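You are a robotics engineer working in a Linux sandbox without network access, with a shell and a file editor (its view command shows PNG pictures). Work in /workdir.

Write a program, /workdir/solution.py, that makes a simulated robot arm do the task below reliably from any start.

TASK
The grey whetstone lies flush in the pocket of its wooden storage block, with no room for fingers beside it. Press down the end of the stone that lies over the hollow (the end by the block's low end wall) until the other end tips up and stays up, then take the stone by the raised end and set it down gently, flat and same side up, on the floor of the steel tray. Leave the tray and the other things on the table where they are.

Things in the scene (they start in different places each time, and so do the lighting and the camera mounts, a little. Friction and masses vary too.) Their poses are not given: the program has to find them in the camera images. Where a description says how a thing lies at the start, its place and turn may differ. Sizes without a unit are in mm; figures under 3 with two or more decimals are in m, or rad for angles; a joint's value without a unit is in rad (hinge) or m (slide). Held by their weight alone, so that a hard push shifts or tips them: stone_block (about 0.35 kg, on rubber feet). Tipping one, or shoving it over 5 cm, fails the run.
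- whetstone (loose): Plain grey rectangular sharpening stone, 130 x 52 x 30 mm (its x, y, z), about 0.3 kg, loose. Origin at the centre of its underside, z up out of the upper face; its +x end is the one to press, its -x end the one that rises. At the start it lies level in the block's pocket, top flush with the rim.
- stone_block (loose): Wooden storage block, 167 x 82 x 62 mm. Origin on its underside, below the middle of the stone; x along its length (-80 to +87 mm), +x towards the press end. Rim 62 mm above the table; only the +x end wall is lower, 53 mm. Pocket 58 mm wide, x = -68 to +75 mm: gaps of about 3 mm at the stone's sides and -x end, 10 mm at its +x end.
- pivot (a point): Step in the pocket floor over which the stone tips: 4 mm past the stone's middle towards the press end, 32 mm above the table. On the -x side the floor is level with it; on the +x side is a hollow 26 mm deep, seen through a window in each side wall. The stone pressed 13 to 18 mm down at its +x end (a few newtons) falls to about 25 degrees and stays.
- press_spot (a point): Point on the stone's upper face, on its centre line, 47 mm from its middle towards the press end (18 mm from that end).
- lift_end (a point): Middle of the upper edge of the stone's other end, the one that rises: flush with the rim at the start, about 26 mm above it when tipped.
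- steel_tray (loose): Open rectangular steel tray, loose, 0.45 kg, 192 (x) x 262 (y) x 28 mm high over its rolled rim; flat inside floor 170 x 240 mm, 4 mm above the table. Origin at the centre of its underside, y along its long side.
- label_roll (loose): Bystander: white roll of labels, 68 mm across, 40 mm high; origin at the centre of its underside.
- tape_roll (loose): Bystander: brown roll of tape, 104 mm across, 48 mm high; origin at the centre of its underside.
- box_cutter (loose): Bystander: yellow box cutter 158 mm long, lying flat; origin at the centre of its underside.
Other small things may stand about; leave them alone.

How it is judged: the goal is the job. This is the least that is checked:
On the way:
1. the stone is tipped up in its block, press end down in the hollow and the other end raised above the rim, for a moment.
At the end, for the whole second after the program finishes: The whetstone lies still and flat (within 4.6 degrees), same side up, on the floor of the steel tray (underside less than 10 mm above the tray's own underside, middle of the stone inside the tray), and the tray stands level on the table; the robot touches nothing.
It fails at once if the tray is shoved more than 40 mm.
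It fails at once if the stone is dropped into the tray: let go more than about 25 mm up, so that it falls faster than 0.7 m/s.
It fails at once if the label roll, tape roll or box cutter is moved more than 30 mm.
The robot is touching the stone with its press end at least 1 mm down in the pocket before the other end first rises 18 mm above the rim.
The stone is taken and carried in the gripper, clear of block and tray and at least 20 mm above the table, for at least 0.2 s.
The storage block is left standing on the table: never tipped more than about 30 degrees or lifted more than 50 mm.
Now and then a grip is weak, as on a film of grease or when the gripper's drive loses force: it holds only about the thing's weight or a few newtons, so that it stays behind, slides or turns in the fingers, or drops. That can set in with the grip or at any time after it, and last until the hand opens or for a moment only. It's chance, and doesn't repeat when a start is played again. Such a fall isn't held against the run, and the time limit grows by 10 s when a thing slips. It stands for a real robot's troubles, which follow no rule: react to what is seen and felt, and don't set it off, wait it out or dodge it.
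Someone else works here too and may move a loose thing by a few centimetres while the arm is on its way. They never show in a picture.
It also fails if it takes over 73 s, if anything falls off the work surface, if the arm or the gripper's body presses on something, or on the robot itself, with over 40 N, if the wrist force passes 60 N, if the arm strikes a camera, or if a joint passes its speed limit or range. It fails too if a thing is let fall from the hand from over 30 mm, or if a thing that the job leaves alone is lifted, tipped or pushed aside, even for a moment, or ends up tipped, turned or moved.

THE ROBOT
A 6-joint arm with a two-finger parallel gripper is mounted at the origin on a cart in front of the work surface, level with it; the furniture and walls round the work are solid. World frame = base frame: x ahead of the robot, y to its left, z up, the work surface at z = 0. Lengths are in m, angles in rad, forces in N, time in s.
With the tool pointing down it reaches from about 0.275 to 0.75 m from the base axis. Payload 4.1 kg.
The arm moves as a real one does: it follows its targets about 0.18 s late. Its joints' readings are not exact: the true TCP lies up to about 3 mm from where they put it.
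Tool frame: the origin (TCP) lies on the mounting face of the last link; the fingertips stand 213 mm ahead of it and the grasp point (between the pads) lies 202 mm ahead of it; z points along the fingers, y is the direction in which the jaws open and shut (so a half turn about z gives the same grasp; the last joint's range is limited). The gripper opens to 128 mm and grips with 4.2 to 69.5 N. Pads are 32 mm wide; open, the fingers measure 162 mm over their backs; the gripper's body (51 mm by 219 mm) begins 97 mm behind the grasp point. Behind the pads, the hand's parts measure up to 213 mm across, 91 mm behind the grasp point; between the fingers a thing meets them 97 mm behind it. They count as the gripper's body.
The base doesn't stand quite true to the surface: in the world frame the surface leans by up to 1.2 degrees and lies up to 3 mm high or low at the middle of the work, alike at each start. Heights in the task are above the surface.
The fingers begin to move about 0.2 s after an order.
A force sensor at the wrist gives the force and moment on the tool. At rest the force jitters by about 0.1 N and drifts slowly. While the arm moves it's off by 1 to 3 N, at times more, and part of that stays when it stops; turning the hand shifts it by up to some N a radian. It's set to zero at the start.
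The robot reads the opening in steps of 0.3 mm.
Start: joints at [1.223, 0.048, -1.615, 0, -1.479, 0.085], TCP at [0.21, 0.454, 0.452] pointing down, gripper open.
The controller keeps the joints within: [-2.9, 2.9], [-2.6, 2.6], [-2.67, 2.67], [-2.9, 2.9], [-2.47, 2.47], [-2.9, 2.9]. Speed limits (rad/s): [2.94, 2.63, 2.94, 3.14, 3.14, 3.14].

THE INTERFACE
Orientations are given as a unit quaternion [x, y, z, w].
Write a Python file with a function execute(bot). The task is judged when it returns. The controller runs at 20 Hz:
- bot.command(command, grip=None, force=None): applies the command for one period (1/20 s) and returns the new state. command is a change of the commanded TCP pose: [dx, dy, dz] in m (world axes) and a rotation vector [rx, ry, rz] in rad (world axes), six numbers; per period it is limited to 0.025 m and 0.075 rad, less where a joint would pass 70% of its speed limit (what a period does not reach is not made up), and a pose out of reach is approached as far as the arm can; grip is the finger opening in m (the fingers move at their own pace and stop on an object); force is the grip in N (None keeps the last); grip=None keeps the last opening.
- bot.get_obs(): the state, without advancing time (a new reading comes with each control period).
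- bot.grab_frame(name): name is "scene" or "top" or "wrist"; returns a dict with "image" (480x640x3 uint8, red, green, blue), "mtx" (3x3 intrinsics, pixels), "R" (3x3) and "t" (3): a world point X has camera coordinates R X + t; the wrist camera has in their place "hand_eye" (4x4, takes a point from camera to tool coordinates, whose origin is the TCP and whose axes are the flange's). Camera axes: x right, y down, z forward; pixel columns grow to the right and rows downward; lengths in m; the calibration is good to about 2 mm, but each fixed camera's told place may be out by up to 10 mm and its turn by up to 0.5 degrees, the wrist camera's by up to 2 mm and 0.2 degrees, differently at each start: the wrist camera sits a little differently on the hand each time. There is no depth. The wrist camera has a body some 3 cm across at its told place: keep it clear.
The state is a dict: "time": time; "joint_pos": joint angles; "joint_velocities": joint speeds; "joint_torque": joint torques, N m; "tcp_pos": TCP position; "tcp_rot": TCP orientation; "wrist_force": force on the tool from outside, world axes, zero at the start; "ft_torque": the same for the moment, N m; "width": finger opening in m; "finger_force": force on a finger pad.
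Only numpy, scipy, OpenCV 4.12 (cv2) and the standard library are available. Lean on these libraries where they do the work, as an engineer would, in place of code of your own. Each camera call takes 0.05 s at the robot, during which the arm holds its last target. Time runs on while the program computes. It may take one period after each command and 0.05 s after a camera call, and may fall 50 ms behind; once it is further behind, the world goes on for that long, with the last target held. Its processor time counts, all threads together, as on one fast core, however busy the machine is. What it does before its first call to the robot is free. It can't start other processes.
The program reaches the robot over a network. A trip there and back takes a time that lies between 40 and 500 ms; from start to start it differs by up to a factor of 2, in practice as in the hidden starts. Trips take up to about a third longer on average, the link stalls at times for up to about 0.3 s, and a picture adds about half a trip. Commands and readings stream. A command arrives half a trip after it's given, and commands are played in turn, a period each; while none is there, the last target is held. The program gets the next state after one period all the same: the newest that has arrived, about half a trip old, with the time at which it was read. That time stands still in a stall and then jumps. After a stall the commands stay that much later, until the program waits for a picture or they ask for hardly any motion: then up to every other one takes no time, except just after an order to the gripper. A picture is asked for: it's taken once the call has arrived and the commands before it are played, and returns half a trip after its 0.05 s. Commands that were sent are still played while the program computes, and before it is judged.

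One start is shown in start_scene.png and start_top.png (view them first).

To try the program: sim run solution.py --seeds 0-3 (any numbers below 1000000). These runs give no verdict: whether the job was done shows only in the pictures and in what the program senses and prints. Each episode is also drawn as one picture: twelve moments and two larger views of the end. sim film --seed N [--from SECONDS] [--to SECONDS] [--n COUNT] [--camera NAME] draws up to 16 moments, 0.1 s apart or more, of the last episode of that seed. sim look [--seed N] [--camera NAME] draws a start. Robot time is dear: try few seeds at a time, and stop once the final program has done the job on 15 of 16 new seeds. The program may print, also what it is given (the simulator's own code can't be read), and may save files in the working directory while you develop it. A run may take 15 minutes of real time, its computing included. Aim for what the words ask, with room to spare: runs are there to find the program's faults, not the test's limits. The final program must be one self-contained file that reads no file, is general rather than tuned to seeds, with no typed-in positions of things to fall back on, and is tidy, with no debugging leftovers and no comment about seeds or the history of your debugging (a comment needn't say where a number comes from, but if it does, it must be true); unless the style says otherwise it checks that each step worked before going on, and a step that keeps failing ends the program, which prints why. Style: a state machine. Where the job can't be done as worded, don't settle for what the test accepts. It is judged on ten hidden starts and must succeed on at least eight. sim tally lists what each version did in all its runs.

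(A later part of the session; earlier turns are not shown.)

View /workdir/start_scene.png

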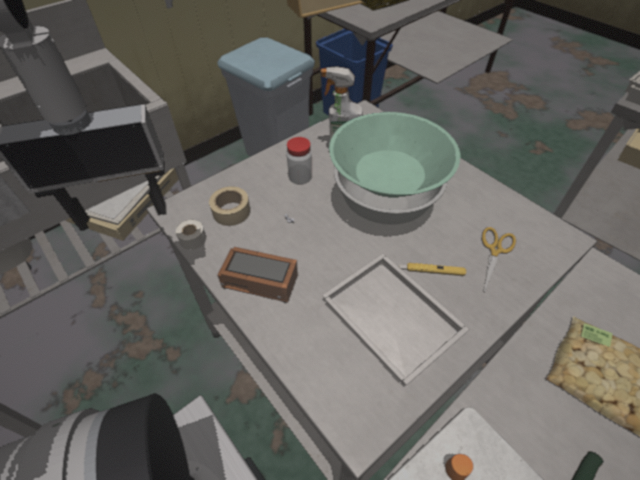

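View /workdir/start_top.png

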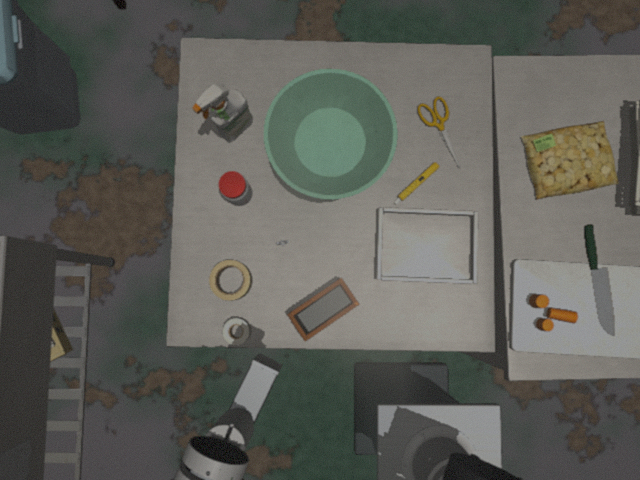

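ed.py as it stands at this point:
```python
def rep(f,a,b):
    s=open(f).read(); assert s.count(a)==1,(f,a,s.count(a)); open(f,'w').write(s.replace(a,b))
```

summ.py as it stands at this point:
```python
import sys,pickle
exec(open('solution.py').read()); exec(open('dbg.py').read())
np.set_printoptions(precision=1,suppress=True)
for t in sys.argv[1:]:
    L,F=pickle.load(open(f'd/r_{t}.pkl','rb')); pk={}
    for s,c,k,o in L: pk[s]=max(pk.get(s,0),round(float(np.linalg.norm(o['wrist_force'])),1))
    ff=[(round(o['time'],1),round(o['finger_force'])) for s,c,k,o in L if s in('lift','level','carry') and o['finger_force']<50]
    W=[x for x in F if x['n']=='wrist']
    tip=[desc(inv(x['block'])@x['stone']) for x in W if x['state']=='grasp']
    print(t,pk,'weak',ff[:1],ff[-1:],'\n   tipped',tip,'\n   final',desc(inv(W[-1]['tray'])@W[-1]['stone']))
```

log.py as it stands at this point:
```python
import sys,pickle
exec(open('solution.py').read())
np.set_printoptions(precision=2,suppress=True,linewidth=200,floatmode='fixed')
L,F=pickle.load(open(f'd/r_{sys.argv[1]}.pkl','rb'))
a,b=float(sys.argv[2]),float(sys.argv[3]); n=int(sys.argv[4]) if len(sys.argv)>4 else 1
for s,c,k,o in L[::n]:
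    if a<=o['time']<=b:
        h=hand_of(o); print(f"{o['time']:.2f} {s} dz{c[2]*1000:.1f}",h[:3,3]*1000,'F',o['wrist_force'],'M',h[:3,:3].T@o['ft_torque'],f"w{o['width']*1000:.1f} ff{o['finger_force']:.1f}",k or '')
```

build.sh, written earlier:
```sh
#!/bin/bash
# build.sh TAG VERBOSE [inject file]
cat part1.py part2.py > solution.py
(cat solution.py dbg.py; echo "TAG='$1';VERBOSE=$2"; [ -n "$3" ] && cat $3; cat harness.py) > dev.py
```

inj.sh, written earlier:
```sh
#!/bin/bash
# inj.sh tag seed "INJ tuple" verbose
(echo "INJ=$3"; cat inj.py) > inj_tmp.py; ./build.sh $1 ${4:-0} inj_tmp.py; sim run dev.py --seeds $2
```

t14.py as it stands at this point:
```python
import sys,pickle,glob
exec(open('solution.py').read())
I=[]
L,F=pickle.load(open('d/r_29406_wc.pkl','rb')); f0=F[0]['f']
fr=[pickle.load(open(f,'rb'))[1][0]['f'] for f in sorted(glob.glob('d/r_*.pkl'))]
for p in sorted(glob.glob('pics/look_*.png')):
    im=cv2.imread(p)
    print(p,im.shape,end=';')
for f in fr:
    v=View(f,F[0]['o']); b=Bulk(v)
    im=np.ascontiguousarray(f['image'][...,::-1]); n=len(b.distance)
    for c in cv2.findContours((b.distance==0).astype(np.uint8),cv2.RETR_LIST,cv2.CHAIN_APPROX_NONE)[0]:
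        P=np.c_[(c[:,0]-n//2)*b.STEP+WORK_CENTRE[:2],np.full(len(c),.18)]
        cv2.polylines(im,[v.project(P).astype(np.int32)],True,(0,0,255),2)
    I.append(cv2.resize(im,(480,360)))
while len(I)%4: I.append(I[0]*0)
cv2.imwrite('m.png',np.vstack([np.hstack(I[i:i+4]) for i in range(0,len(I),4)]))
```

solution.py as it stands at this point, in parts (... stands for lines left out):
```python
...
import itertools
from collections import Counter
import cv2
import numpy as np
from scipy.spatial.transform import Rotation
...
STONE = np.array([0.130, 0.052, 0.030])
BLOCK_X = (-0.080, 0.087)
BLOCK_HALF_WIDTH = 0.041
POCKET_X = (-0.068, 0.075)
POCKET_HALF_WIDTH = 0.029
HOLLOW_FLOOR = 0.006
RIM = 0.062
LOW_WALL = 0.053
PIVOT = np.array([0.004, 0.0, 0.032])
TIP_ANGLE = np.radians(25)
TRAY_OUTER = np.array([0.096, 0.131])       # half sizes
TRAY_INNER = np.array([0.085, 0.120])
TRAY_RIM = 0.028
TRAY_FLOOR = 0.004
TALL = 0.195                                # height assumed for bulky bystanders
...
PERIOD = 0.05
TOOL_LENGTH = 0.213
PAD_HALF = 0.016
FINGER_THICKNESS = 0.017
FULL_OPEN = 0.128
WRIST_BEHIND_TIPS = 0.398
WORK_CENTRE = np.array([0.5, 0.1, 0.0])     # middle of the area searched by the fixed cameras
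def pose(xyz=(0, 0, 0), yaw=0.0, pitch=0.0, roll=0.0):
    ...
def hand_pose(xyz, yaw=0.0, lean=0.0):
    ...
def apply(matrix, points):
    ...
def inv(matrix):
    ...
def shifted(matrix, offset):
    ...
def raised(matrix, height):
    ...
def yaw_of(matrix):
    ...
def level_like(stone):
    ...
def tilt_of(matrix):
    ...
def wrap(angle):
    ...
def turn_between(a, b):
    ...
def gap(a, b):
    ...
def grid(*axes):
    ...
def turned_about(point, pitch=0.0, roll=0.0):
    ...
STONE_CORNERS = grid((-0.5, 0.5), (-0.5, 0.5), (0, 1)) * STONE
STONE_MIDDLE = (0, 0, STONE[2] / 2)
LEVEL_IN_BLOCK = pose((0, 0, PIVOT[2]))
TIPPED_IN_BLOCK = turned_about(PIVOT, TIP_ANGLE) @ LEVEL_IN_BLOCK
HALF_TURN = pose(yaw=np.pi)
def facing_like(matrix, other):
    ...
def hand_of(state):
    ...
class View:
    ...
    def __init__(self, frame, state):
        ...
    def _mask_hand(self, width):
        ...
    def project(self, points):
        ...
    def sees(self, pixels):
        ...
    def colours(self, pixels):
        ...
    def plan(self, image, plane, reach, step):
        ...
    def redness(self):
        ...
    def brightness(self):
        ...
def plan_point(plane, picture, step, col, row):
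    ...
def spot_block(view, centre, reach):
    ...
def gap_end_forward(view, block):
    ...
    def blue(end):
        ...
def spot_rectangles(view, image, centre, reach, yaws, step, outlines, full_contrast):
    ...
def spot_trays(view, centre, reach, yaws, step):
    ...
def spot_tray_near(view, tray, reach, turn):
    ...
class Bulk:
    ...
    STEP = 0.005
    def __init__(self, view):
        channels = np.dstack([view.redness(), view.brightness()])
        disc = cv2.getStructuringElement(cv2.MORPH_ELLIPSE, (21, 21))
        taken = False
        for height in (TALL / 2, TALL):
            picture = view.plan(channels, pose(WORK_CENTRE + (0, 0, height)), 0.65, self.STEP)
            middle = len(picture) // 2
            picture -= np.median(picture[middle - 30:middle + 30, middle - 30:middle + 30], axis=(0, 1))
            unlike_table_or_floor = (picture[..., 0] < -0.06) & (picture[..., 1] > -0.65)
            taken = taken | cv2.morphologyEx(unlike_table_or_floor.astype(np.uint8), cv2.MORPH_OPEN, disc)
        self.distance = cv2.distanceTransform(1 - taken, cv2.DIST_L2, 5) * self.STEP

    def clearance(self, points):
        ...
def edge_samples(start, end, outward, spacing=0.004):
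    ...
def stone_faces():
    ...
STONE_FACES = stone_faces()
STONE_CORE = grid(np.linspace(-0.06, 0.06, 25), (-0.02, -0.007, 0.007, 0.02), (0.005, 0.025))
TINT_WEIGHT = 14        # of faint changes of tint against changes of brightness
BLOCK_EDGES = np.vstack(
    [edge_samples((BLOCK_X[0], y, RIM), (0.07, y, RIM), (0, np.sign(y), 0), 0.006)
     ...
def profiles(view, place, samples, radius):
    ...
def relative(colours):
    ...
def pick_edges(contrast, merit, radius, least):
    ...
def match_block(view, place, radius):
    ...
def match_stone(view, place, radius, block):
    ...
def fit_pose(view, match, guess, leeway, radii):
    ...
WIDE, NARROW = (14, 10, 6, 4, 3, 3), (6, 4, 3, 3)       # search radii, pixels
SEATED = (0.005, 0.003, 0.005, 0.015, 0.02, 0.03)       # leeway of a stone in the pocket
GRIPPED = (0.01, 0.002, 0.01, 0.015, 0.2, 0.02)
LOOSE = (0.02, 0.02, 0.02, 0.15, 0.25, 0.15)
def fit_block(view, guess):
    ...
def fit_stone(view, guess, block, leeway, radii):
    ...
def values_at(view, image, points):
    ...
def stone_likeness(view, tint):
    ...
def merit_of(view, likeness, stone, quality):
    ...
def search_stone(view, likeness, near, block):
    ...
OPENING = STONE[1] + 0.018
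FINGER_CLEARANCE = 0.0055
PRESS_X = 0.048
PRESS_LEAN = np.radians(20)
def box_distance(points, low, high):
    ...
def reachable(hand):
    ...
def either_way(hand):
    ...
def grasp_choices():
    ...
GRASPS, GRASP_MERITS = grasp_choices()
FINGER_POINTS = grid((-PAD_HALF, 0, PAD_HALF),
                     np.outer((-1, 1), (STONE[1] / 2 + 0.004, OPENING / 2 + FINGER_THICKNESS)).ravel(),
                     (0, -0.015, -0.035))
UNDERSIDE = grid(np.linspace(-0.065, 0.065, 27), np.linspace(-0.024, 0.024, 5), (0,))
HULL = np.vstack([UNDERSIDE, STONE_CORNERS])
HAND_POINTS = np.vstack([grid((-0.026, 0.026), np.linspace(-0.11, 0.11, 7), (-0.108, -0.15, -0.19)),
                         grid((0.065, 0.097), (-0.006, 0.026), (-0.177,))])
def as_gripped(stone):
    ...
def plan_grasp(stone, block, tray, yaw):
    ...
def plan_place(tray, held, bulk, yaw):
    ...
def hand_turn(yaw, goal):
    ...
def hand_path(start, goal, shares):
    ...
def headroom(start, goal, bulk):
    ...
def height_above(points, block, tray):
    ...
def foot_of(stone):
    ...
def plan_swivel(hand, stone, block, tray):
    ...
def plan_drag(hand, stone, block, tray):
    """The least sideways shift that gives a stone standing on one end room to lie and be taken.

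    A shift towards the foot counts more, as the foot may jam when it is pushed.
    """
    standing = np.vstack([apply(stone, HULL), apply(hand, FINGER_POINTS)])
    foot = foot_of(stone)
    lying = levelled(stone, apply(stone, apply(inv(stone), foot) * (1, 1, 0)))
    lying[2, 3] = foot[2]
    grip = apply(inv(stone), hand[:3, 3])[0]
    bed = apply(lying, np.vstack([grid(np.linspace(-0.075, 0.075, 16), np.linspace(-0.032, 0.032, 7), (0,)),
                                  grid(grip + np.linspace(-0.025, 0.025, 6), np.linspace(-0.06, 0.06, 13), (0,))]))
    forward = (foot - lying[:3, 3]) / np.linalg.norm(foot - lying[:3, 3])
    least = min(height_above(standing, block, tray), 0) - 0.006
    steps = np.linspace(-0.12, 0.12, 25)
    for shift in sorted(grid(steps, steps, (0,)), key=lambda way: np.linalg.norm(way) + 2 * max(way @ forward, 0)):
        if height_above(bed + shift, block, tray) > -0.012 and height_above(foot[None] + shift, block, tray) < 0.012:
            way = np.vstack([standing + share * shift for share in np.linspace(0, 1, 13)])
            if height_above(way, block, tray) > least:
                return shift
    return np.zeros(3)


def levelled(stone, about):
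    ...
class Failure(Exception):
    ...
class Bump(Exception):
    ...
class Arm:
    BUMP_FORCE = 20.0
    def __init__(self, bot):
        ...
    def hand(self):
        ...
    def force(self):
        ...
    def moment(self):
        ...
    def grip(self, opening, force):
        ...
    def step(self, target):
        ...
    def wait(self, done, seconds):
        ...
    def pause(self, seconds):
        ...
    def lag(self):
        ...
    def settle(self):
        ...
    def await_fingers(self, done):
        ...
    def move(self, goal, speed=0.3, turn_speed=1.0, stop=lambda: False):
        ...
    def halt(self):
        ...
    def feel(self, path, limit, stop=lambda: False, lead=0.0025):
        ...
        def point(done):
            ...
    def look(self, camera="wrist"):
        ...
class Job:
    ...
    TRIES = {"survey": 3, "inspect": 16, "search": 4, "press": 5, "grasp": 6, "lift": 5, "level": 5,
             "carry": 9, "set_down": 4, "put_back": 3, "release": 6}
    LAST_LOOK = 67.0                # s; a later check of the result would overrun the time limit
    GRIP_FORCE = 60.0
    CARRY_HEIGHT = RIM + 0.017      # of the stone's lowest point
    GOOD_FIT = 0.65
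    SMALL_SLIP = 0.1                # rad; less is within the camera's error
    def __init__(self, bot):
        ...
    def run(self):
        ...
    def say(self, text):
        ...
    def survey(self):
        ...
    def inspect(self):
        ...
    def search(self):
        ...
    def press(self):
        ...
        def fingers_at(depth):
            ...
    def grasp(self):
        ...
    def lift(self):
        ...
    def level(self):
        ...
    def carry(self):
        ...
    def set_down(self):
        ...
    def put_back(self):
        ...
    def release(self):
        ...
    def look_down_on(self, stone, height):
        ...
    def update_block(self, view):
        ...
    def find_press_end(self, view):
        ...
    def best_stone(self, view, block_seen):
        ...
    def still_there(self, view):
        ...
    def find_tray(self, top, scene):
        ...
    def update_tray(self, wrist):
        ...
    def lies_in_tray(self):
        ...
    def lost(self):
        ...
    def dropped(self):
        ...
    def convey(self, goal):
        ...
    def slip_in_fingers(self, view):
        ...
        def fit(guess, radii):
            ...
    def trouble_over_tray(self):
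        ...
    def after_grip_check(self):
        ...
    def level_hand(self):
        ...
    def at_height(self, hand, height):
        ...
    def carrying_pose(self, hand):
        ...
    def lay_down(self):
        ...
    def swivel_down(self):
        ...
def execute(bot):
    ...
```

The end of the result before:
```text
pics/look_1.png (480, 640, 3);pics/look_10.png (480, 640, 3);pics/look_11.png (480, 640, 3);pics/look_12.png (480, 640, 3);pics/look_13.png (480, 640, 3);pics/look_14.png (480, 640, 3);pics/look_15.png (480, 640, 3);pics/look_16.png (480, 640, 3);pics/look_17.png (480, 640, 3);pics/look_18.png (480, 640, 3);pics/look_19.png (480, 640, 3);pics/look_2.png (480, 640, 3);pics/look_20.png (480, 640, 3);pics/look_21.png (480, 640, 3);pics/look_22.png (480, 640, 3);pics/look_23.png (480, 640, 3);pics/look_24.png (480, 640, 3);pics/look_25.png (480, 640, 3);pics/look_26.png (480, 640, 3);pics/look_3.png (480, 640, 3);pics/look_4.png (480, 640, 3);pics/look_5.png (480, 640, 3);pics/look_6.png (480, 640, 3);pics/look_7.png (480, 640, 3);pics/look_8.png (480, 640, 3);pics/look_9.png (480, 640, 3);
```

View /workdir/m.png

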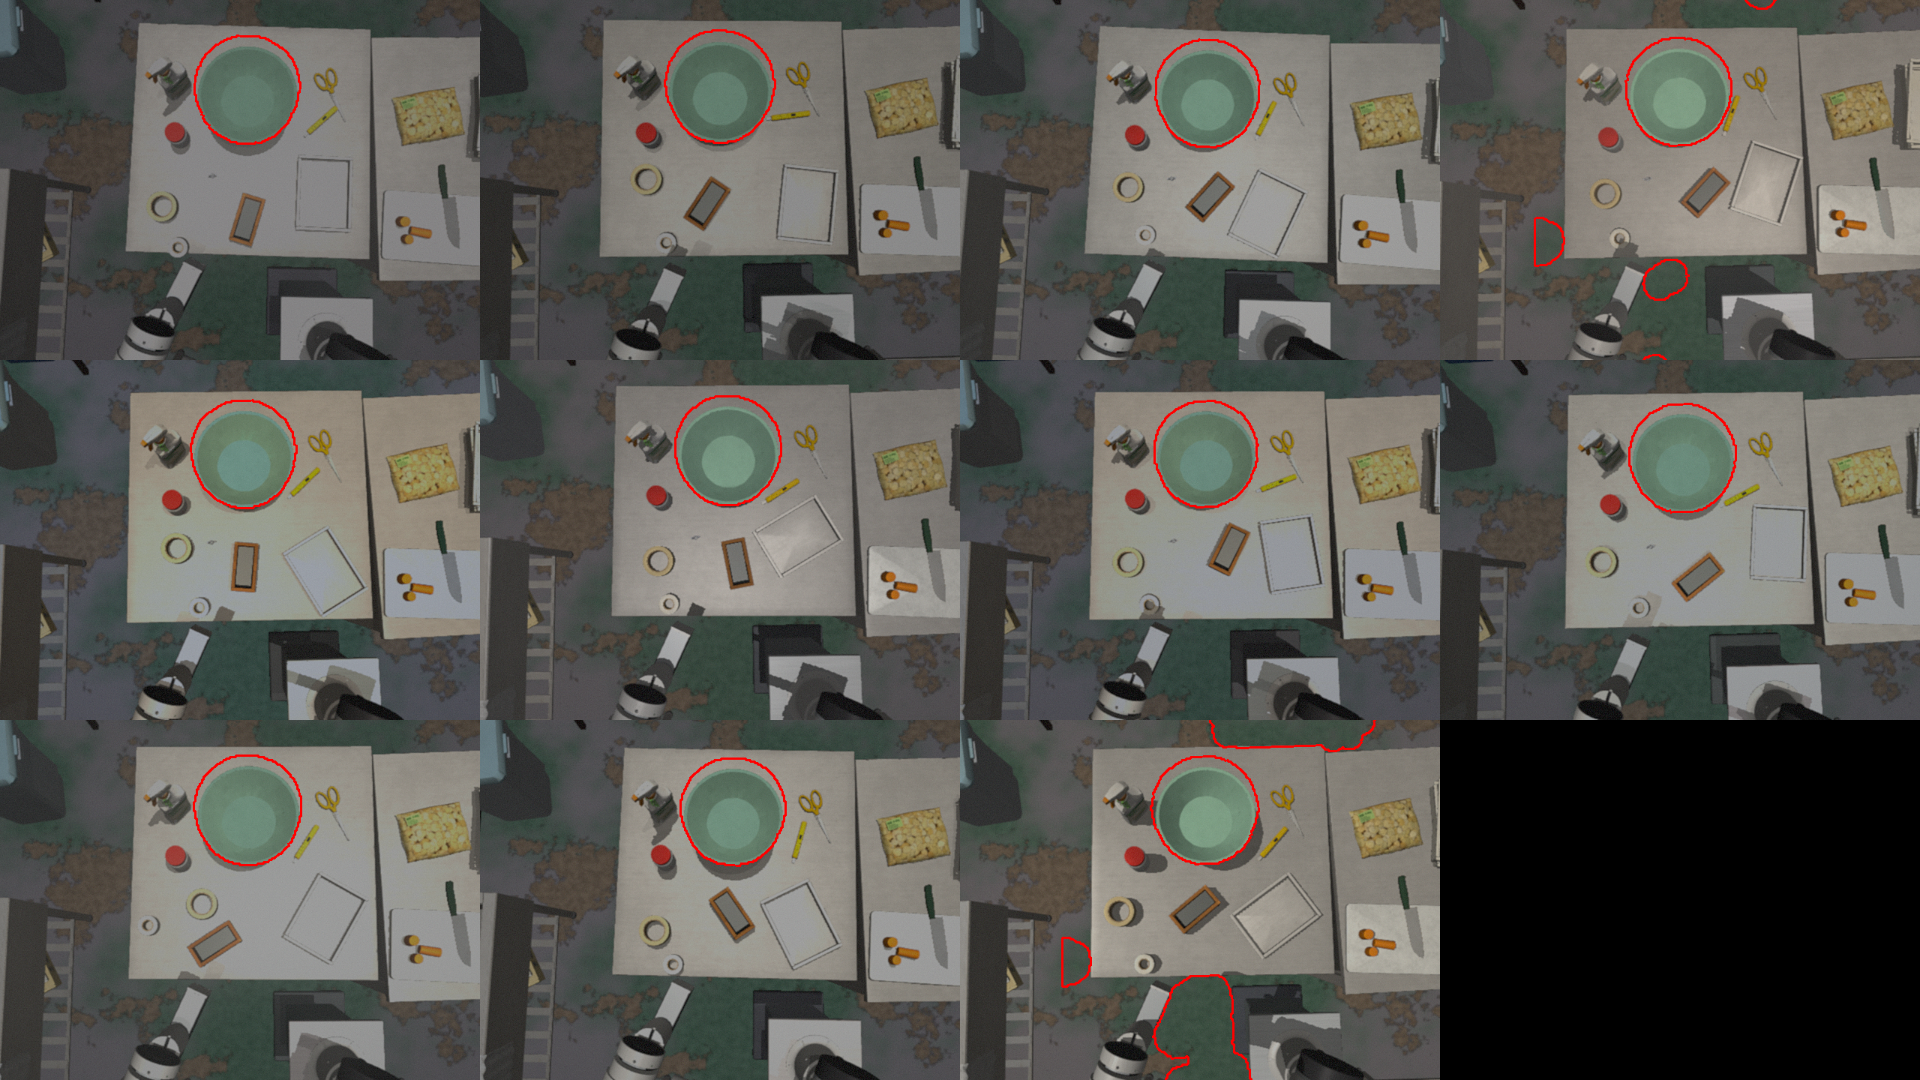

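```bash
cd /workdir && cat > e3.py <<'E'
from ed import rep
rep('part1.py','''            unlike_table_or_floor = (picture[..., 0] < -0.06) & (picture[..., 1] > -0.65)
            taken = taken | cv2.morphologyEx(unlike_table_or_floor.astype(np.uint8), cv2.MORPH_OPEN, disc)
        self.distance = cv2.distanceTransform(1 - taken, cv2.DIST_L2, 5) * self.STEP
''','''            coloured = cv2.morphologyEx((picture[..., 0] < -0.06).astype(np.uint8), cv2.MORPH_OPEN, disc)
            count, blobs = cv2.connectedComponents(coloured)
            for blob in range(1, count):
                if picture[blobs == blob, 1].mean() > -0.4:     # the floor is darker
                    taken |= blobs == blob
        self.distance = cv2.distanceTransform((~taken).astype(np.uint8), cv2.DIST_L2, 5) * self.STEP
''')
rep('part1.py','        taken = False\n','        taken = np.False_\n')
E
python3 e3.py && ./build.sh a 0 && cat > t15.py <<'E'
import sys,pickle,glob
src=open('solution.py').read().replace("                if picture[blobs == blob, 1].mean() > -0.4:","                M.append(round(float(picture[blobs == blob, 1].mean()),2))\n                if picture[blobs == blob, 1].mean() > -0.4:")
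exec(src)
L,F=pickle.load(open('d/r_29406_wc.pkl','rb')); f0=F[0]['f']
fr=[pickle.load(open(f,'rb'))[1][0]['f'] for f in sorted(glob.glob('d/r_*.pkl'))]
fr+=[dict(f0,image=cv2.imread(p)[...,::-1]) for p in sorted(glob.glob('pics/look_*.png'))]
for f in fr:
    M=[]; b=Bulk(View(f,F[0]['o'])); print((b.distance==0).sum(), sorted(M)[::-1][:4])
E
python3 t15.py
```

```text
3790 [-0.15, -0.15, -0.65, -0.66]
3813 [-0.19, -0.2, -0.64, -0.65]
3767 [-0.21, -0.22, -0.66, -0.66]
3785 [-0.12, -0.13, -0.58, -0.58]
3751 [-0.17, -0.17, -0.67, -0.68]
3806 [-0.17, -0.18, -0.63, -0.64]
3686 [-0.18, -0.18, -0.67, -0.67]
3654 [-0.16, -0.16, -0.67, -0.67]
3772 [-0.16, -0.16, -0.67, -0.7]
3782 [-0.19, -0.2, -0.66, -0.66]
3859 [-0.03, -0.04, -0.46, -0.47]
4080 [-0.04, -0.05, -0.49, -0.5]
3394 [0.04, 0.04, -0.01, -0.01]
3765 [-0.2, -0.2, -0.66, -0.67]
3823 [-0.12, -0.13, -0.58, -0.59]
3907 [0.01, 0.01, -0.4, -0.4]
3750 [-0.22, -0.22, -0.66, -0.67]
4053 [-0.16, -0.16, -0.63, -0.63]
3916 [-0.1, -0.11, -0.56, -0.57]
3935 [-0.16, -0.16, -0.65, -0.67]
3783 [-0.17, -0.17, -0.65, -0.65]
4103 [-0.08, -0.09, -0.47, -0.47]
3854 [-0.04, -0.04, -0.46, -0.47]
3757 [-0.1, -0.11, -0.55, -0.56]
3778 [-0.16, -0.17, -0.59, -0.6]
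3922 [0.01, 0.01, -0.44, -0.44]
3779 [-0.14, -0.14, -0.54, -0.54]
3721 [-0.17, -0.17, -0.67, -0.68]
3838 [-0.01, -0.02, -0.44, -0.45]
3978 [-0.15, -0.15, -0.64, -0.71]
3910 [-0.17, -0.18, -0.64, -0.65]
3876 [-0.16, -0.16, -0.67, -0.68]
3700 [-0.18, -0.18, -0.67, -0.67]
3806 [-0.15, -0.15, -0.65, -0.69]
4093 [-0.19, -0.2, -0.64, -0.68]
3751 [-0.17, -0.17, -0.67, -0.67]
13630 [-0.01, -0.01]
```

```bash
cd /workdir && sed -i 's/mean() > -0.4:     #/mean() > -0.33:    #/' part1.py && ./build.sh a 0 && sed 's/^exec(open(.solution.py.).read());/exec(open("solution.py").read().replace("        if min(height_above(apply(lower, rest)","        print(height_above(apply(lower, rest), block, tray), height_above(tips, block, tray), apply(inv(block),tips).min(0)*1000,apply(inv(block),tips).max(0)*1000)\\n        if min(height_above(apply(lower, rest)"));/' t11.py > t16.py && python3 t16.py 29406_wc | tail -26
```

```text
 [ 44.7  62.6  19.8]
 [ 13.2 109.5  -0.4]
 [ 34.7 113.6  20. ]]
drag [ 30. -10.   0.] [-30.8   6.9   0.9]
0.03079223933304471 0.03314859806506103 [-104.    23.8   97.5] [-48.1 133.  137.3]
0.029468295851211267 0.0360535186904596 [-108.4   22.9   95. ] [-52.5 132.2 134.8]
0.02809804049330016 0.030512152855526456 [-112.7   22.1   92.3] [-56.7 131.3 132.1]
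0.026683627980920548 0.027590855052478783 [-116.9   21.3   89.5] [-60.9 130.5 129.3]
0.025227282472647758 0.024528721649314175 [-120.9   20.5   86.6] [-64.9 129.8 126.4]
0.023731294066541966 0.02409606520203046 [-124.8   19.7   83.5] [-68.8 129.  123.3]
0.02219801519897721 0.0207669200714337 [-128.5   19.    80.3] [-72.6 128.3 120.1]
0.020629856945443725 0.01731201868850031 [-132.1   18.3   76.9] [-76.2 127.6 116.7]
0.019029285229140394 0.013736793873196498 [-135.6   17.7   73.4] [-79.6 126.9 113.2]
0.01739881694331943 0.01004686765365205 [-136.8   17.4   69.8] [-80.8 126.7 109.6]
0.015741015993480798 0.0062480424255413475 [-137.9   17.2   66. ] [-82.  126.5 105.8]
[[539.8 211.   99.5]
 [544.3 211.4  97. ]
 [548.7 211.8  94.4]
 [552.9 212.3  91.6]
 [557.1 212.6  88.7]
 [561.1 213.   85.6]
 [564.9 213.4  82.4]
 [568.6 213.7  79.1]
 [572.2 214.1  75.6]
 [575.6 214.4  72.1]
 [576.7 214.5  68.4]] [542.3 211.6  24.2] ypr [-174.7   22.7   -0. ]
```

```bash
cd /workdir && sed -i 's/grip + np.linspace(-0.025, 0.025, 6)/grip + np.linspace(-0.035, 0.035, 8)/' part2.py && ./inj.sh wc 8 "('carry',1.4,99,'weak')"; ./inj.sh ws 12 "('set_down',0.0,99,'weak')"
```

```text
seed 8: ran (62.77 s, 1.26 s of it while the program computed)
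  peaks (forces smoothed over 0.04 s; joint_speed as a share of its limit): {'wrist_N': 22.06, 'joint_speed': 0.38}
  printed:
      0.0 s  survey
      0.8 s  inspect
      4.2 s  press
     12.0 s  inspect
     14.1 s  grasp
     20.2 s  lift
     21.8 s  level
     24.5 s  carry
     25.5 INJECT ('carry', 1.4, 99, 'weak')
     27.1 s  the stone has slipped in the fingers, and tilts 45 degrees
     27.1 s  put_back
     32.8 s  release
     34.0 s  inspect
     36.7 s  grasp
     43.2 s  lift
     44.8 s  level
     46.6 s  carry
     50.6 s  the tray is not where it was thought to be
     50.6 s  carry
     52.3 s  set_down
     57.2 s  release
     58.5 s  inspect
     61.3 s  done: the stone lies flat in the tray
     61.3 s  end
    saved 29406_wc
seed 8 drawn, picture: /workdir/pics/film_21_8.png
1 run
seed 12: ran (40.29 s, 0.57 s of it while the program computed)
  peaks (forces smoothed over 0.04 s; joint_speed as a share of its limit): {'wrist_N': 3.83, 'joint_speed': 0.32}
  printed:
      0.0 s  survey
      0.6 s  inspect
      4.9 s  press
     12.3 s  inspect
     14.7 s  grasp
     20.9 s  lift
     22.4 s  level
     25.1 s  carry
     29.5 s  set_down
     28.4 INJECT ('set_down', 0.0, 99, 'weak')
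     30.3 s  the stone has slipped in the fingers, and tilts 35 degrees
     30.3 s  put_back
     34.6 s  release
     36.0 s  inspect
     38.8 s  done: the stone lies flat in the tray
     38.8 s  end
    saved 27612_ws
seed 12 drawn, picture: /workdir/pics/film_22_12.png
1 run
```

View /workdir/pics/film_21_8.png

```bash
cd /workdir && python3 summ.py 29406_wc 27612_ws; sim tally | tail -3; python3 log.py 29406_wc 27 34 3 | cut -c1-150; sim film --seed 12 --from 29.3 --to 36 --n 16 --camera wrist
```

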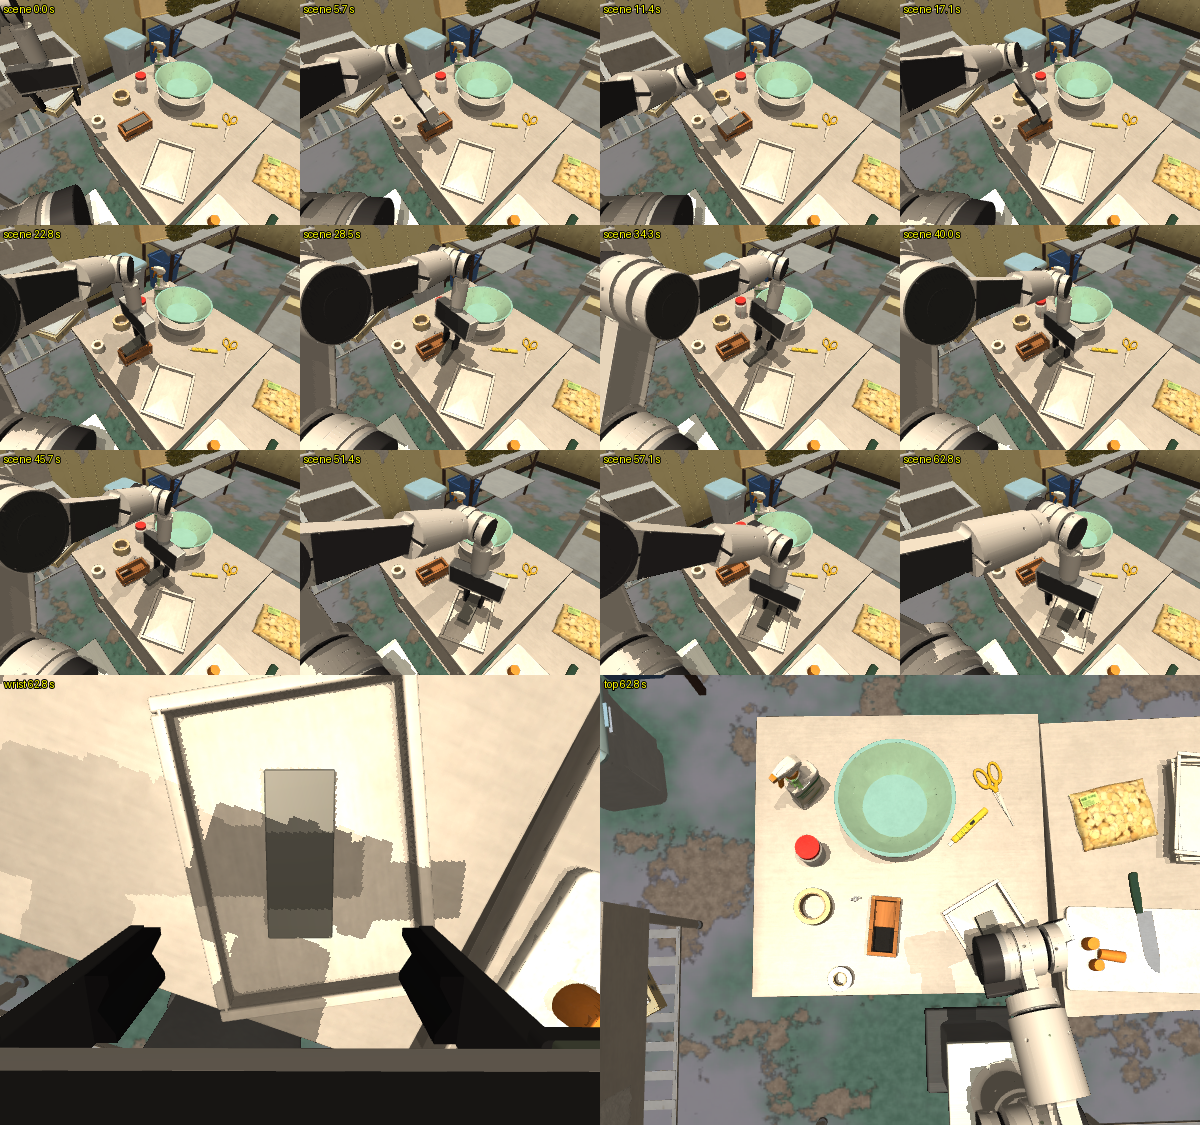

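```text
29406_wc {'inspect': 2.8, 'press': 1.7, 'grasp': 2.4, 'lift': 4.2, 'level': 3.9, 'carry': 7.0, 'put_back': 2.9, 'release': 24.1, 'set_down': 17.4} weak [(20.2, 22)] [(26.7, 4)] 
   tipped ['[ 3.5 -0.6 33. ] ypr [-0.3 23.7 -0.2]', '[-72.8  79.9   4.5] ypr [6.5 1.7 0.2]'] 
   final [ 4.5 -0.5  5.9] ypr [81.7 -0.1 -0.1]
27612_ws {'inspect': 3.1, 'press': 1.5, 'grasp': 1.9, 'lift': 3.8, 'level': 3.3, 'carry': 3.5, 'set_down': 2.3, 'put_back': 2.1, 'release': 1.9} weak [] [] 
   tipped ['[ 3.3 -0.7 33.3] ypr [-0.5 24.2 -0.3]'] 
   final [ 10.9 -12.6   7. ] ypr [79.9  0.1 -0. ]
version 17, dev.py: 1 runs, on seeds 8; peak wrist force 22 N, highest fall 4 mm, largest shift of a thing to be left alone 0 mm
version 18, dev.py: 1 runs, on seeds 12; peak wrist force 4 N, highest fall 3 mm, largest shift of a thing to be left alone 0 mm
The program as it stands hasn't run.
27.23 put_back dz0.0 [513.04 259.92  99.09] F [ 0.41  0.72 -0.94] M [0.01 0.38 0.01] w52.0 ff4.2 
27.34 put_back dz0.0 [513.04 259.92  99.05] F [ 0.37  0.80 -0.80] M [0.03 0.39 0.01] w52.0 ff4.2 
27.57 put_back dz0.0 [513.04 259.92  99.03] F [ 0.23  0.77 -0.89] M [0.03 0.38 0.02] w52.0 ff4.2 
27.69 put_back dz0.0 [513.09 259.79  98.98] F [ 0.05  1.56 -1.29] M [0.19 0.29 0.02] w52.0 ff4.2 
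27.84 put_back dz0.0 [513.49 258.67  98.86] F [-0.29  1.54 -1.57] M [0.17 0.21 0.01] w52.0 ff4.2 
27.98 put_back dz0.0 [514.87 256.39  98.82] F [-0.63  1.01 -1.04] M [0.14 0.19 0.02] w52.0 ff4.2 
28.16 put_back dz0.0 [517.96 251.41  98.88] F [-0.55  0.74 -1.70] M [0.13 0.24 0.02] w52.0 ff4.2 
28.31 put_back dz0.0 [521.16 246.09  98.88] F [-0.35  0.71 -1.88] M [0.12 0.25 0.03] w52.0 ff4.2 
28.43 put_back dz0.0 [524.14 241.14  98.88] F [-0.28  1.04 -2.28] M [0.11 0.24 0.03] w52.0 ff4.2 
28.62 put_back dz0.0 [528.61 233.76  98.86] F [ 0.37  0.57 -1.88] M [0.07 0.28 0.01] w52.0 ff4.2 
28.72 put_back dz0.0 [530.47 230.59  98.84] F [-0.40  1.35 -2.03] M [0.10 0.26 0.03] w52.0 ff4.2 
28.91 put_back dz0.0 [534.74 223.50  98.93] F [ 0.25  0.85 -2.36] M [0.07 0.30 0.02] w52.0 ff4.2 
29.04 put_back dz0.0 [537.59 218.80  98.88] F [ 0.53  0.56 -2.15] M [0.06 0.31 0.01] w52.0 ff4.2 
29.18 put_back dz0.0 [539.84 214.97  98.84] F [-0.04  1.08 -2.30] M [0.05 0.31 0.03] w52.0 ff4.2 
29.37 put_back dz0.0 [542.02 211.35  98.88] F [-0.22  0.67 -2.77] M [0.06 0.33 0.01] w52.0 ff4.2 
29.51 put_back dz0.0 [542.70 210.22  98.90] F [-0.51  0.61 -2.69] M [0.05 0.32 0.01] w52.0 ff4.2 
29.64 put_back dz-1.6 [542.77 210.06  98.91] F [-0.32  0.73 -2.43] M [0.08 0.32 0.01] w52.0 ff4.2 
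29.78 put_back dz-0.0 [542.80 210.06  98.91] F [-0.53  0.64 -2.52] M [0.06 0.29 0.00] w52.0 ff4.2 
29.95 put_back dz-0.8 [546.48 210.05  97.53] F [-1.28  0.70 -1.04] M [ 0.01  0.13 -0.00] w52.0 ff4.2 
30.11 put_back dz-1.8 [552.33 209.98  92.93] F [1.08 1.02 0.06] M [0.06 0.40 0.02] w52.0 ff4.2 
30.26 put_back dz-0.2 [552.83 209.65  90.98] F [-0.55  0.99 -1.36] M [0.17 0.14 0.02] w52.0 ff4.2 
30.38 put_back dz-0.2 [555.11 209.95  91.05] F [-1.12  0.58 -1.05] M [ 0.01  0.09 -0.00] w52.0 ff4.2 
30.56 put_back dz-2.0 [562.43 210.41  86.71] F [ 1.53  0.51 -0.61] M [0.07 0.39 0.01] w52.0 ff4.2 
30.68 put_back dz-0.5 [563.12 210.04  83.86] F [ 0.69  0.92 -1.12] M [0.08 0.33 0.03] w52.0 ff4.2 
30.86 put_back dz-0.2 [564.44 210.14  83.87] F [-1.01  0.77 -1.44] M [ 0.01  0.08 -0.01] w52.0 ff4.2 
31.00 put_back dz-1.5 [570.33 210.60  80.70] F [-0.64  0.56 -1.60] M [ 0.00  0.19 -0.00] w52.0 ff4.2 
31.16 put_back dz-2.4 [572.56 210.19  75.48] F [ 0.57  0.91 -1.16] M [0.07 0.35 0.02] w52.0 ff4.2 
31.30 put_back dz0.0 [572.60 210.10  75.18] F [-0.79  0.46 -1.45] M [ 0.02  0.13 -0.01] w52.0 ff4.2 
31.46 put_back dz-0.8 [577.16 210.77  73.57] F [-0.07  0.12 -0.92] M [0.01 0.14 0.00] w52.0 ff4.2 
31.60 put_back dz-2.3 [579.87 210.56  66.47] F [ 1.73  1.50 -0.40] M [0.08 0.37 0.02] w52.0 ff4.2 
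31.74 put_back dz-0.6 [579.36 210.15  63.39] F [-0.17  0.66 -1.25] M [-0.02  0.13 -0.00] w52.0 ff4.2 
31.92 put_back dz-0.3 [581.21 210.68  61.80] F [ 0.71  0.20 -0.24] M [-0.05  0.30 -0.01] w52.0 ff4.2 
32.01 put_back dz0.0 [582.17 210.70  58.12] F [ 1.27  0.76 -1.06] M [ 0.05  0.32 -0.01] w52.0 ff4.2 
32.22 put_back dz-3.0 [582.05 210.17  50.88] F [ 0.30  0.37 -0.75] M [0.03 0.31 0.01] w52.0 ff4.2 
32.34 put_back dz0.0 [583.00 210.46  50.09] F [ 0.08  0.61 -1.04] M [-0.01  0.13 -0.02] w52.0 ff4.2 
32.50 put_back dz0.0 [584.57 210.77  46.83] F [-0.29  0.39 -0.84] M [-0.05  0.30 -0.03] w52.0 ff4.2 
32.67 put_back dz0.0 [584.94 210.53  39.92] F [-0.02  1.30 -1.00] M [0.06 0.31 0.00] w52.0 ff4.2 
32.81 release dz0.0 [584.86 210.44  38.40] F [-0.37  0.27 -0.93] M [ 0.02  0.13 -0.02] w52.0 ff4.2 {'grip': np.float64(0.06999999999999999), 'force': 
32.95 release dz0.0 [585.01 210.49  38.65] F [-0.51  0.17 -1.51] M [ 0.00  0.19 -0.01] w52.0 ff4.2 
33.09 release dz0.0 [585.16 210.55  38.93] F [-0.23  0.74 -2.04] M [0.00 0.31 0.01] w51.7 ff30.0 
33.25 release dz0.0 [585.21 210.56  39.01] F [ 0.00  0.42 -0.16] M [-0.01  0.22  0.01] w57.5 ff0.0 
33.37 release dz0.0 [585.24 210.58  39.08] F [-0.12  0.39  0.05] M [-0.00  0.23 -0.00] w68.9 ff0.0 
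33.52 release dz2.3 [585.25 210.58  39.10] F [-0.21  0.59  0.06] M [0.01 0.20 0.00] w70.1 ff0.0 
33.70 release dz5.4 [585.25 210.58  39.10] F [-0.09  0.47  0.04] M [ 0.00  0.22 -0.01] w70.1 ff0.0 
33.87 release dz4.7 [585.12 210.54  39.38] F [ 0.34  0.49 -0.37] M [0.01 0.24 0.00] w70.1 ff0.0 
33.99 release dz0.8 [584.78 210.18  44.43] F [ 0.06 -0.23  0.27] M [ 0.01  0.19 -0.01] w70.1 ff0.0 
picture: /workdir/pics/part_4_12.png
```

View /workdir/pics/part_4_12.png

```bash
cd /workdir && python3 log.py 29406_wc 55.5 58.2 1 | cut -c1-150
```

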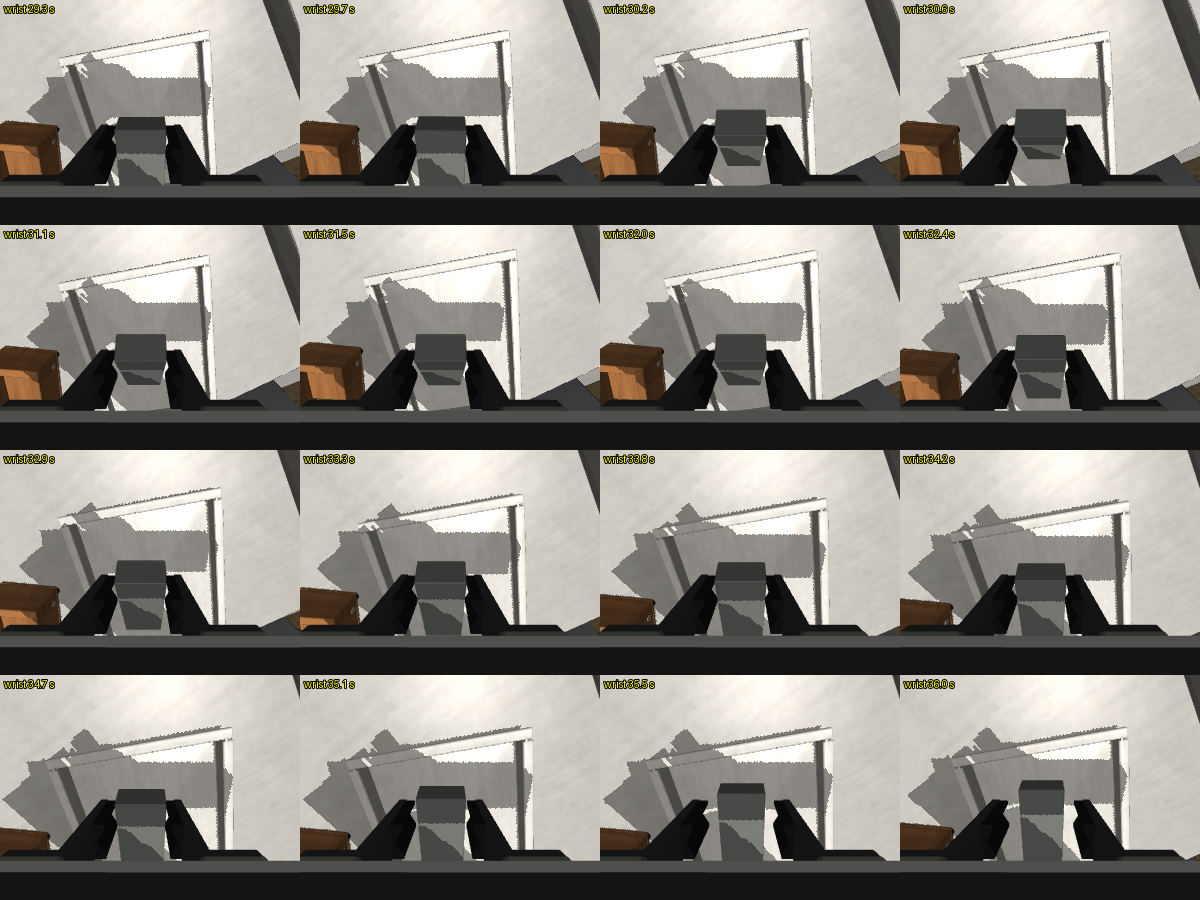

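```text
55.51 set_down dz-0.6 [490.89  37.18  23.06] F [-0.31  0.52 -2.97] M [ 0.01  0.12 -0.01] w51.7 ff59.9 
55.56 set_down dz-0.5 [490.93  37.18  23.06] F [-0.08  0.34 -2.95] M [0.02 0.12 0.01] w51.7 ff59.9 
55.62 set_down dz-0.0 [490.96  37.19  23.06] F [-0.11  0.27 -2.87] M [0.00 0.12 0.01] w51.7 ff59.9 
55.67 set_down dz-0.0 [490.99  37.20  23.06] F [-0.18  0.40 -2.93] M [-0.00  0.12  0.02] w51.7 ff59.9 
55.71 set_down dz-0.0 [491.08  37.21  23.04] F [-0.35  0.31 -2.80] M [ 0.00  0.11 -0.00] w51.7 ff59.9 
55.76 set_down dz-0.0 [491.23  37.24  22.94] F [-0.26  0.35 -2.67] M [0.00 0.11 0.01] w51.7 ff59.9 
55.81 set_down dz-0.1 [491.34  37.25  22.67] F [-0.10  0.59 -3.02] M [0.01 0.13 0.02] w51.7 ff59.9 
55.86 set_down dz-0.3 [491.30  37.25  22.20] F [-0.00  0.78 -2.60] M [-0.01  0.12  0.01] w51.7 ff59.9 
55.89 set_down dz-0.5 [491.19  37.23  21.82] F [-0.27  0.94 -2.72] M [0.00 0.10 0.01] w51.7 ff59.9 
55.94 set_down dz-0.4 [490.95  37.19  21.25] F [ 0.01  0.11 -2.73] M [0.02 0.09 0.02] w51.7 ff59.9 
55.98 set_down dz-0.6 [490.79  37.17  20.93] F [ 0.10  0.33 -3.10] M [-0.01  0.12  0.00] w51.7 ff59.9 
56.02 set_down dz-0.3 [490.64  37.14  20.60] F [ 0.13  0.81 -2.78] M [0.01 0.11 0.01] w51.7 ff59.9 
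56.09 set_down dz-0.3 [490.61  37.13  20.42] F [ 0.06  0.22 -2.81] M [0.01 0.10 0.00] w51.7 ff59.9 
56.16 set_down dz-0.2 [490.70  37.16  20.40] F [ 0.32  0.58 -2.57] M [-0.01  0.11  0.02] w51.7 ff59.9 
56.21 set_down dz-0.0 [490.80  37.17  20.40] F [ 0.12  0.32 -2.54] M [0.00 0.11 0.01] w51.7 ff59.9 
56.23 set_down dz-0.0 [490.85  37.18  20.40] F [ 0.20  0.52 -2.52] M [ 0.01  0.11 -0.00] w51.7 ff59.9 
56.24 set_down dz0.0 [490.90  37.19  20.39] F [ 0.20  0.38 -2.65] M [ 0.01  0.10 -0.00] w51.7 ff59.9 
56.29 set_down dz-0.0 [491.04  37.21  20.27] F [ 0.24  0.35 -2.72] M [0.00 0.12 0.02] w51.7 ff59.9 
56.38 set_down dz-0.1 [491.09  37.22  19.73] F [ 0.02  0.36 -2.46] M [0.00 0.12 0.01] w51.7 ff59.9 
56.38 set_down dz-0.5 [491.09  37.22  19.73] F [ 0.02  0.36 -2.46] M [0.00 0.12 0.01] w51.7 ff59.9 
56.38 set_down dz0.0 [491.09  37.22  19.73] F [ 0.02  0.36 -2.46] M [0.00 0.12 0.01] w51.7 ff59.9 
56.55 set_down dz0.0 [490.64  37.14  18.10] F [-0.13  0.46 -3.01] M [0.01 0.11 0.02] w51.7 ff59.9 
56.60 set_down dz-0.6 [490.56  37.13  17.85] F [-0.02  0.40 -2.97] M [0.02 0.11 0.01] w51.7 ff59.9 
56.64 set_down dz-0.6 [490.57  37.12  17.77] F [ 0.19  0.57 -3.01] M [0.02 0.11 0.01] w51.7 ff59.9 
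56.69 set_down dz-0.6 [490.62  37.14  17.75] F [ 0.41  0.46 -2.77] M [0.00 0.13 0.00] w51.7 ff59.9 
56.76 set_down dz-0.1 [490.66  37.15  17.76] F [ 0.20  0.56 -2.86] M [-0.00  0.12 -0.00] w51.7 ff59.9 
56.78 set_down dz0.0 [490.69  37.15  17.75] F [ 0.28  0.31 -2.90] M [0.01 0.12 0.02] w51.7 ff59.9 
56.80 set_down dz0.0 [490.71  37.15  17.75] F [ 0.37  0.36 -3.28] M [0.02 0.11 0.02] w51.7 ff59.9 
56.85 set_down dz0.0 [490.86  37.18  17.75] F [ 0.52  0.41 -3.02] M [0.00 0.12 0.00] w51.7 ff59.9 
56.92 set_down dz-0.0 [491.05  37.21  17.62] F [ 0.35  0.14 -2.72] M [-0.00  0.11  0.00] w51.7 ff59.9 
56.98 set_down dz-0.1 [491.11  37.22  17.35] F [ 0.42  0.49 -2.96] M [0.00 0.11 0.01] w51.7 ff59.9 
57.05 set_down dz-0.3 [491.09  37.21  16.61] F [ 0.10  0.14 -2.92] M [0.01 0.13 0.00] w51.7 ff59.9 
57.11 set_down dz-0.6 [490.87  37.18  15.93] F [ 0.14  0.13 -2.91] M [ 0.01  0.12 -0.00] w51.7 ff59.9 
57.16 set_down dz-0.6 [490.79  37.15  15.64] F [-2.41 -0.73 16.17] M [ 0.46 -0.33 -0.02] w51.7 ff60.0 
57.20 set_down dz2.0 [490.81  37.15  15.64] F [-4.18 -0.94 16.84] M [ 0.57 -0.68 -0.06] w51.7 ff60.0 
57.25 release dz0.0 [490.85  37.16  15.66] F [-3.32 -0.79 12.97] M [ 0.41 -0.56 -0.06] w51.7 ff60.0 {'grip': np.float64(0.06999999999999999), 'force':
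57.30 release dz0.0 [490.85  37.16  15.66] F [-3.46 -0.89 13.13] M [ 0.40 -0.56 -0.05] w51.7 ff60.0 
57.34 release dz0.0 [490.85  37.16  15.66] F [-3.37 -0.85 13.17] M [ 0.41 -0.56 -0.07] w51.7 ff60.0 
57.35 release dz0.0 [490.85  37.16  15.66] F [-3.47 -0.86 13.19] M [ 0.40 -0.56 -0.06] w51.7 ff60.0 
57.40 release dz0.0 [490.85  37.16  15.65] F [-3.79 -1.08 14.18] M [ 0.43 -0.65 -0.06] w51.7 ff60.0 
57.48 release dz0.0 [491.01  37.17  15.60] F [-5.31 -0.64 23.51] M [ 0.90 -0.96 -0.13] w52.0 ff30.1 
57.56 release dz0.0 [491.06  37.18  15.62] F [-4.66 -0.92 17.83] M [ 0.67 -0.85 -0.09] w52.0 ff30.0 
57.61 release dz0.0 [491.06  37.18  15.63] F [-3.66 -0.65 16.32] M [ 0.61 -0.63 -0.09] w52.0 ff30.0 
57.66 release dz0.0 [490.97  37.17  15.49] F [-0.54 -0.23 -0.67] M [ 0.04 -0.09  0.01] w53.4 ff0.0 
57.71 release dz0.0 [490.96  37.17  15.49] F [ 0.02  0.11 -0.00] M [-0.01 -0.03 -0.00] w60.6 ff0.0 
57.73 release dz0.0 [490.96  37.17  15.49] F [ 0.35 -0.11  0.45] M [-0.01  0.01  0.01] w64.2 ff0.0 
57.78 release dz0.0 [490.94  37.17  15.47] F [0.26 0.09 0.16] M [-0.02  0.01 -0.00] w68.1 ff0.0 
57.83 release dz0.0 [490.92  37.16  15.46] F [ 0.14 -0.24  0.12] M [ 0.01 -0.01 -0.01] w69.2 ff0.0 
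57.88 release dz0.0 [490.91  37.16  15.45] F [ 0.08 -0.01 -0.08] M [-0.00 -0.02 -0.00] w69.8 ff0.0 
57.96 release dz0.0 [490.88  37.16  15.43] F [ 0.38 -0.10 -0.10] M [-0.00  0.00 -0.01] w70.1 ff0.0 
57.99 release dz0.8 [490.87  37.15  15.43] F [ 0.08 -0.02 -0.07] M [ 0.00  0.01 -0.01] w70.1 ff0.0 
58.03 release dz2.4 [490.85  37.15  15.42] F [ 0.12 -0.01  0.15] M [-0.00  0.00  0.00] w70.1 ff0.0 
58.08 release dz3.7 [490.84  37.15  15.41] F [ 0.17 -0.20 -0.11] M [0.01 0.01 0.01] w70.1 ff0.0 
58.16 release dz4.8 [490.83  37.15  15.40] F [ 0.24 -0.14  0.24] M [-0.00  0.01 -0.03] w70.1 ff0.0
```

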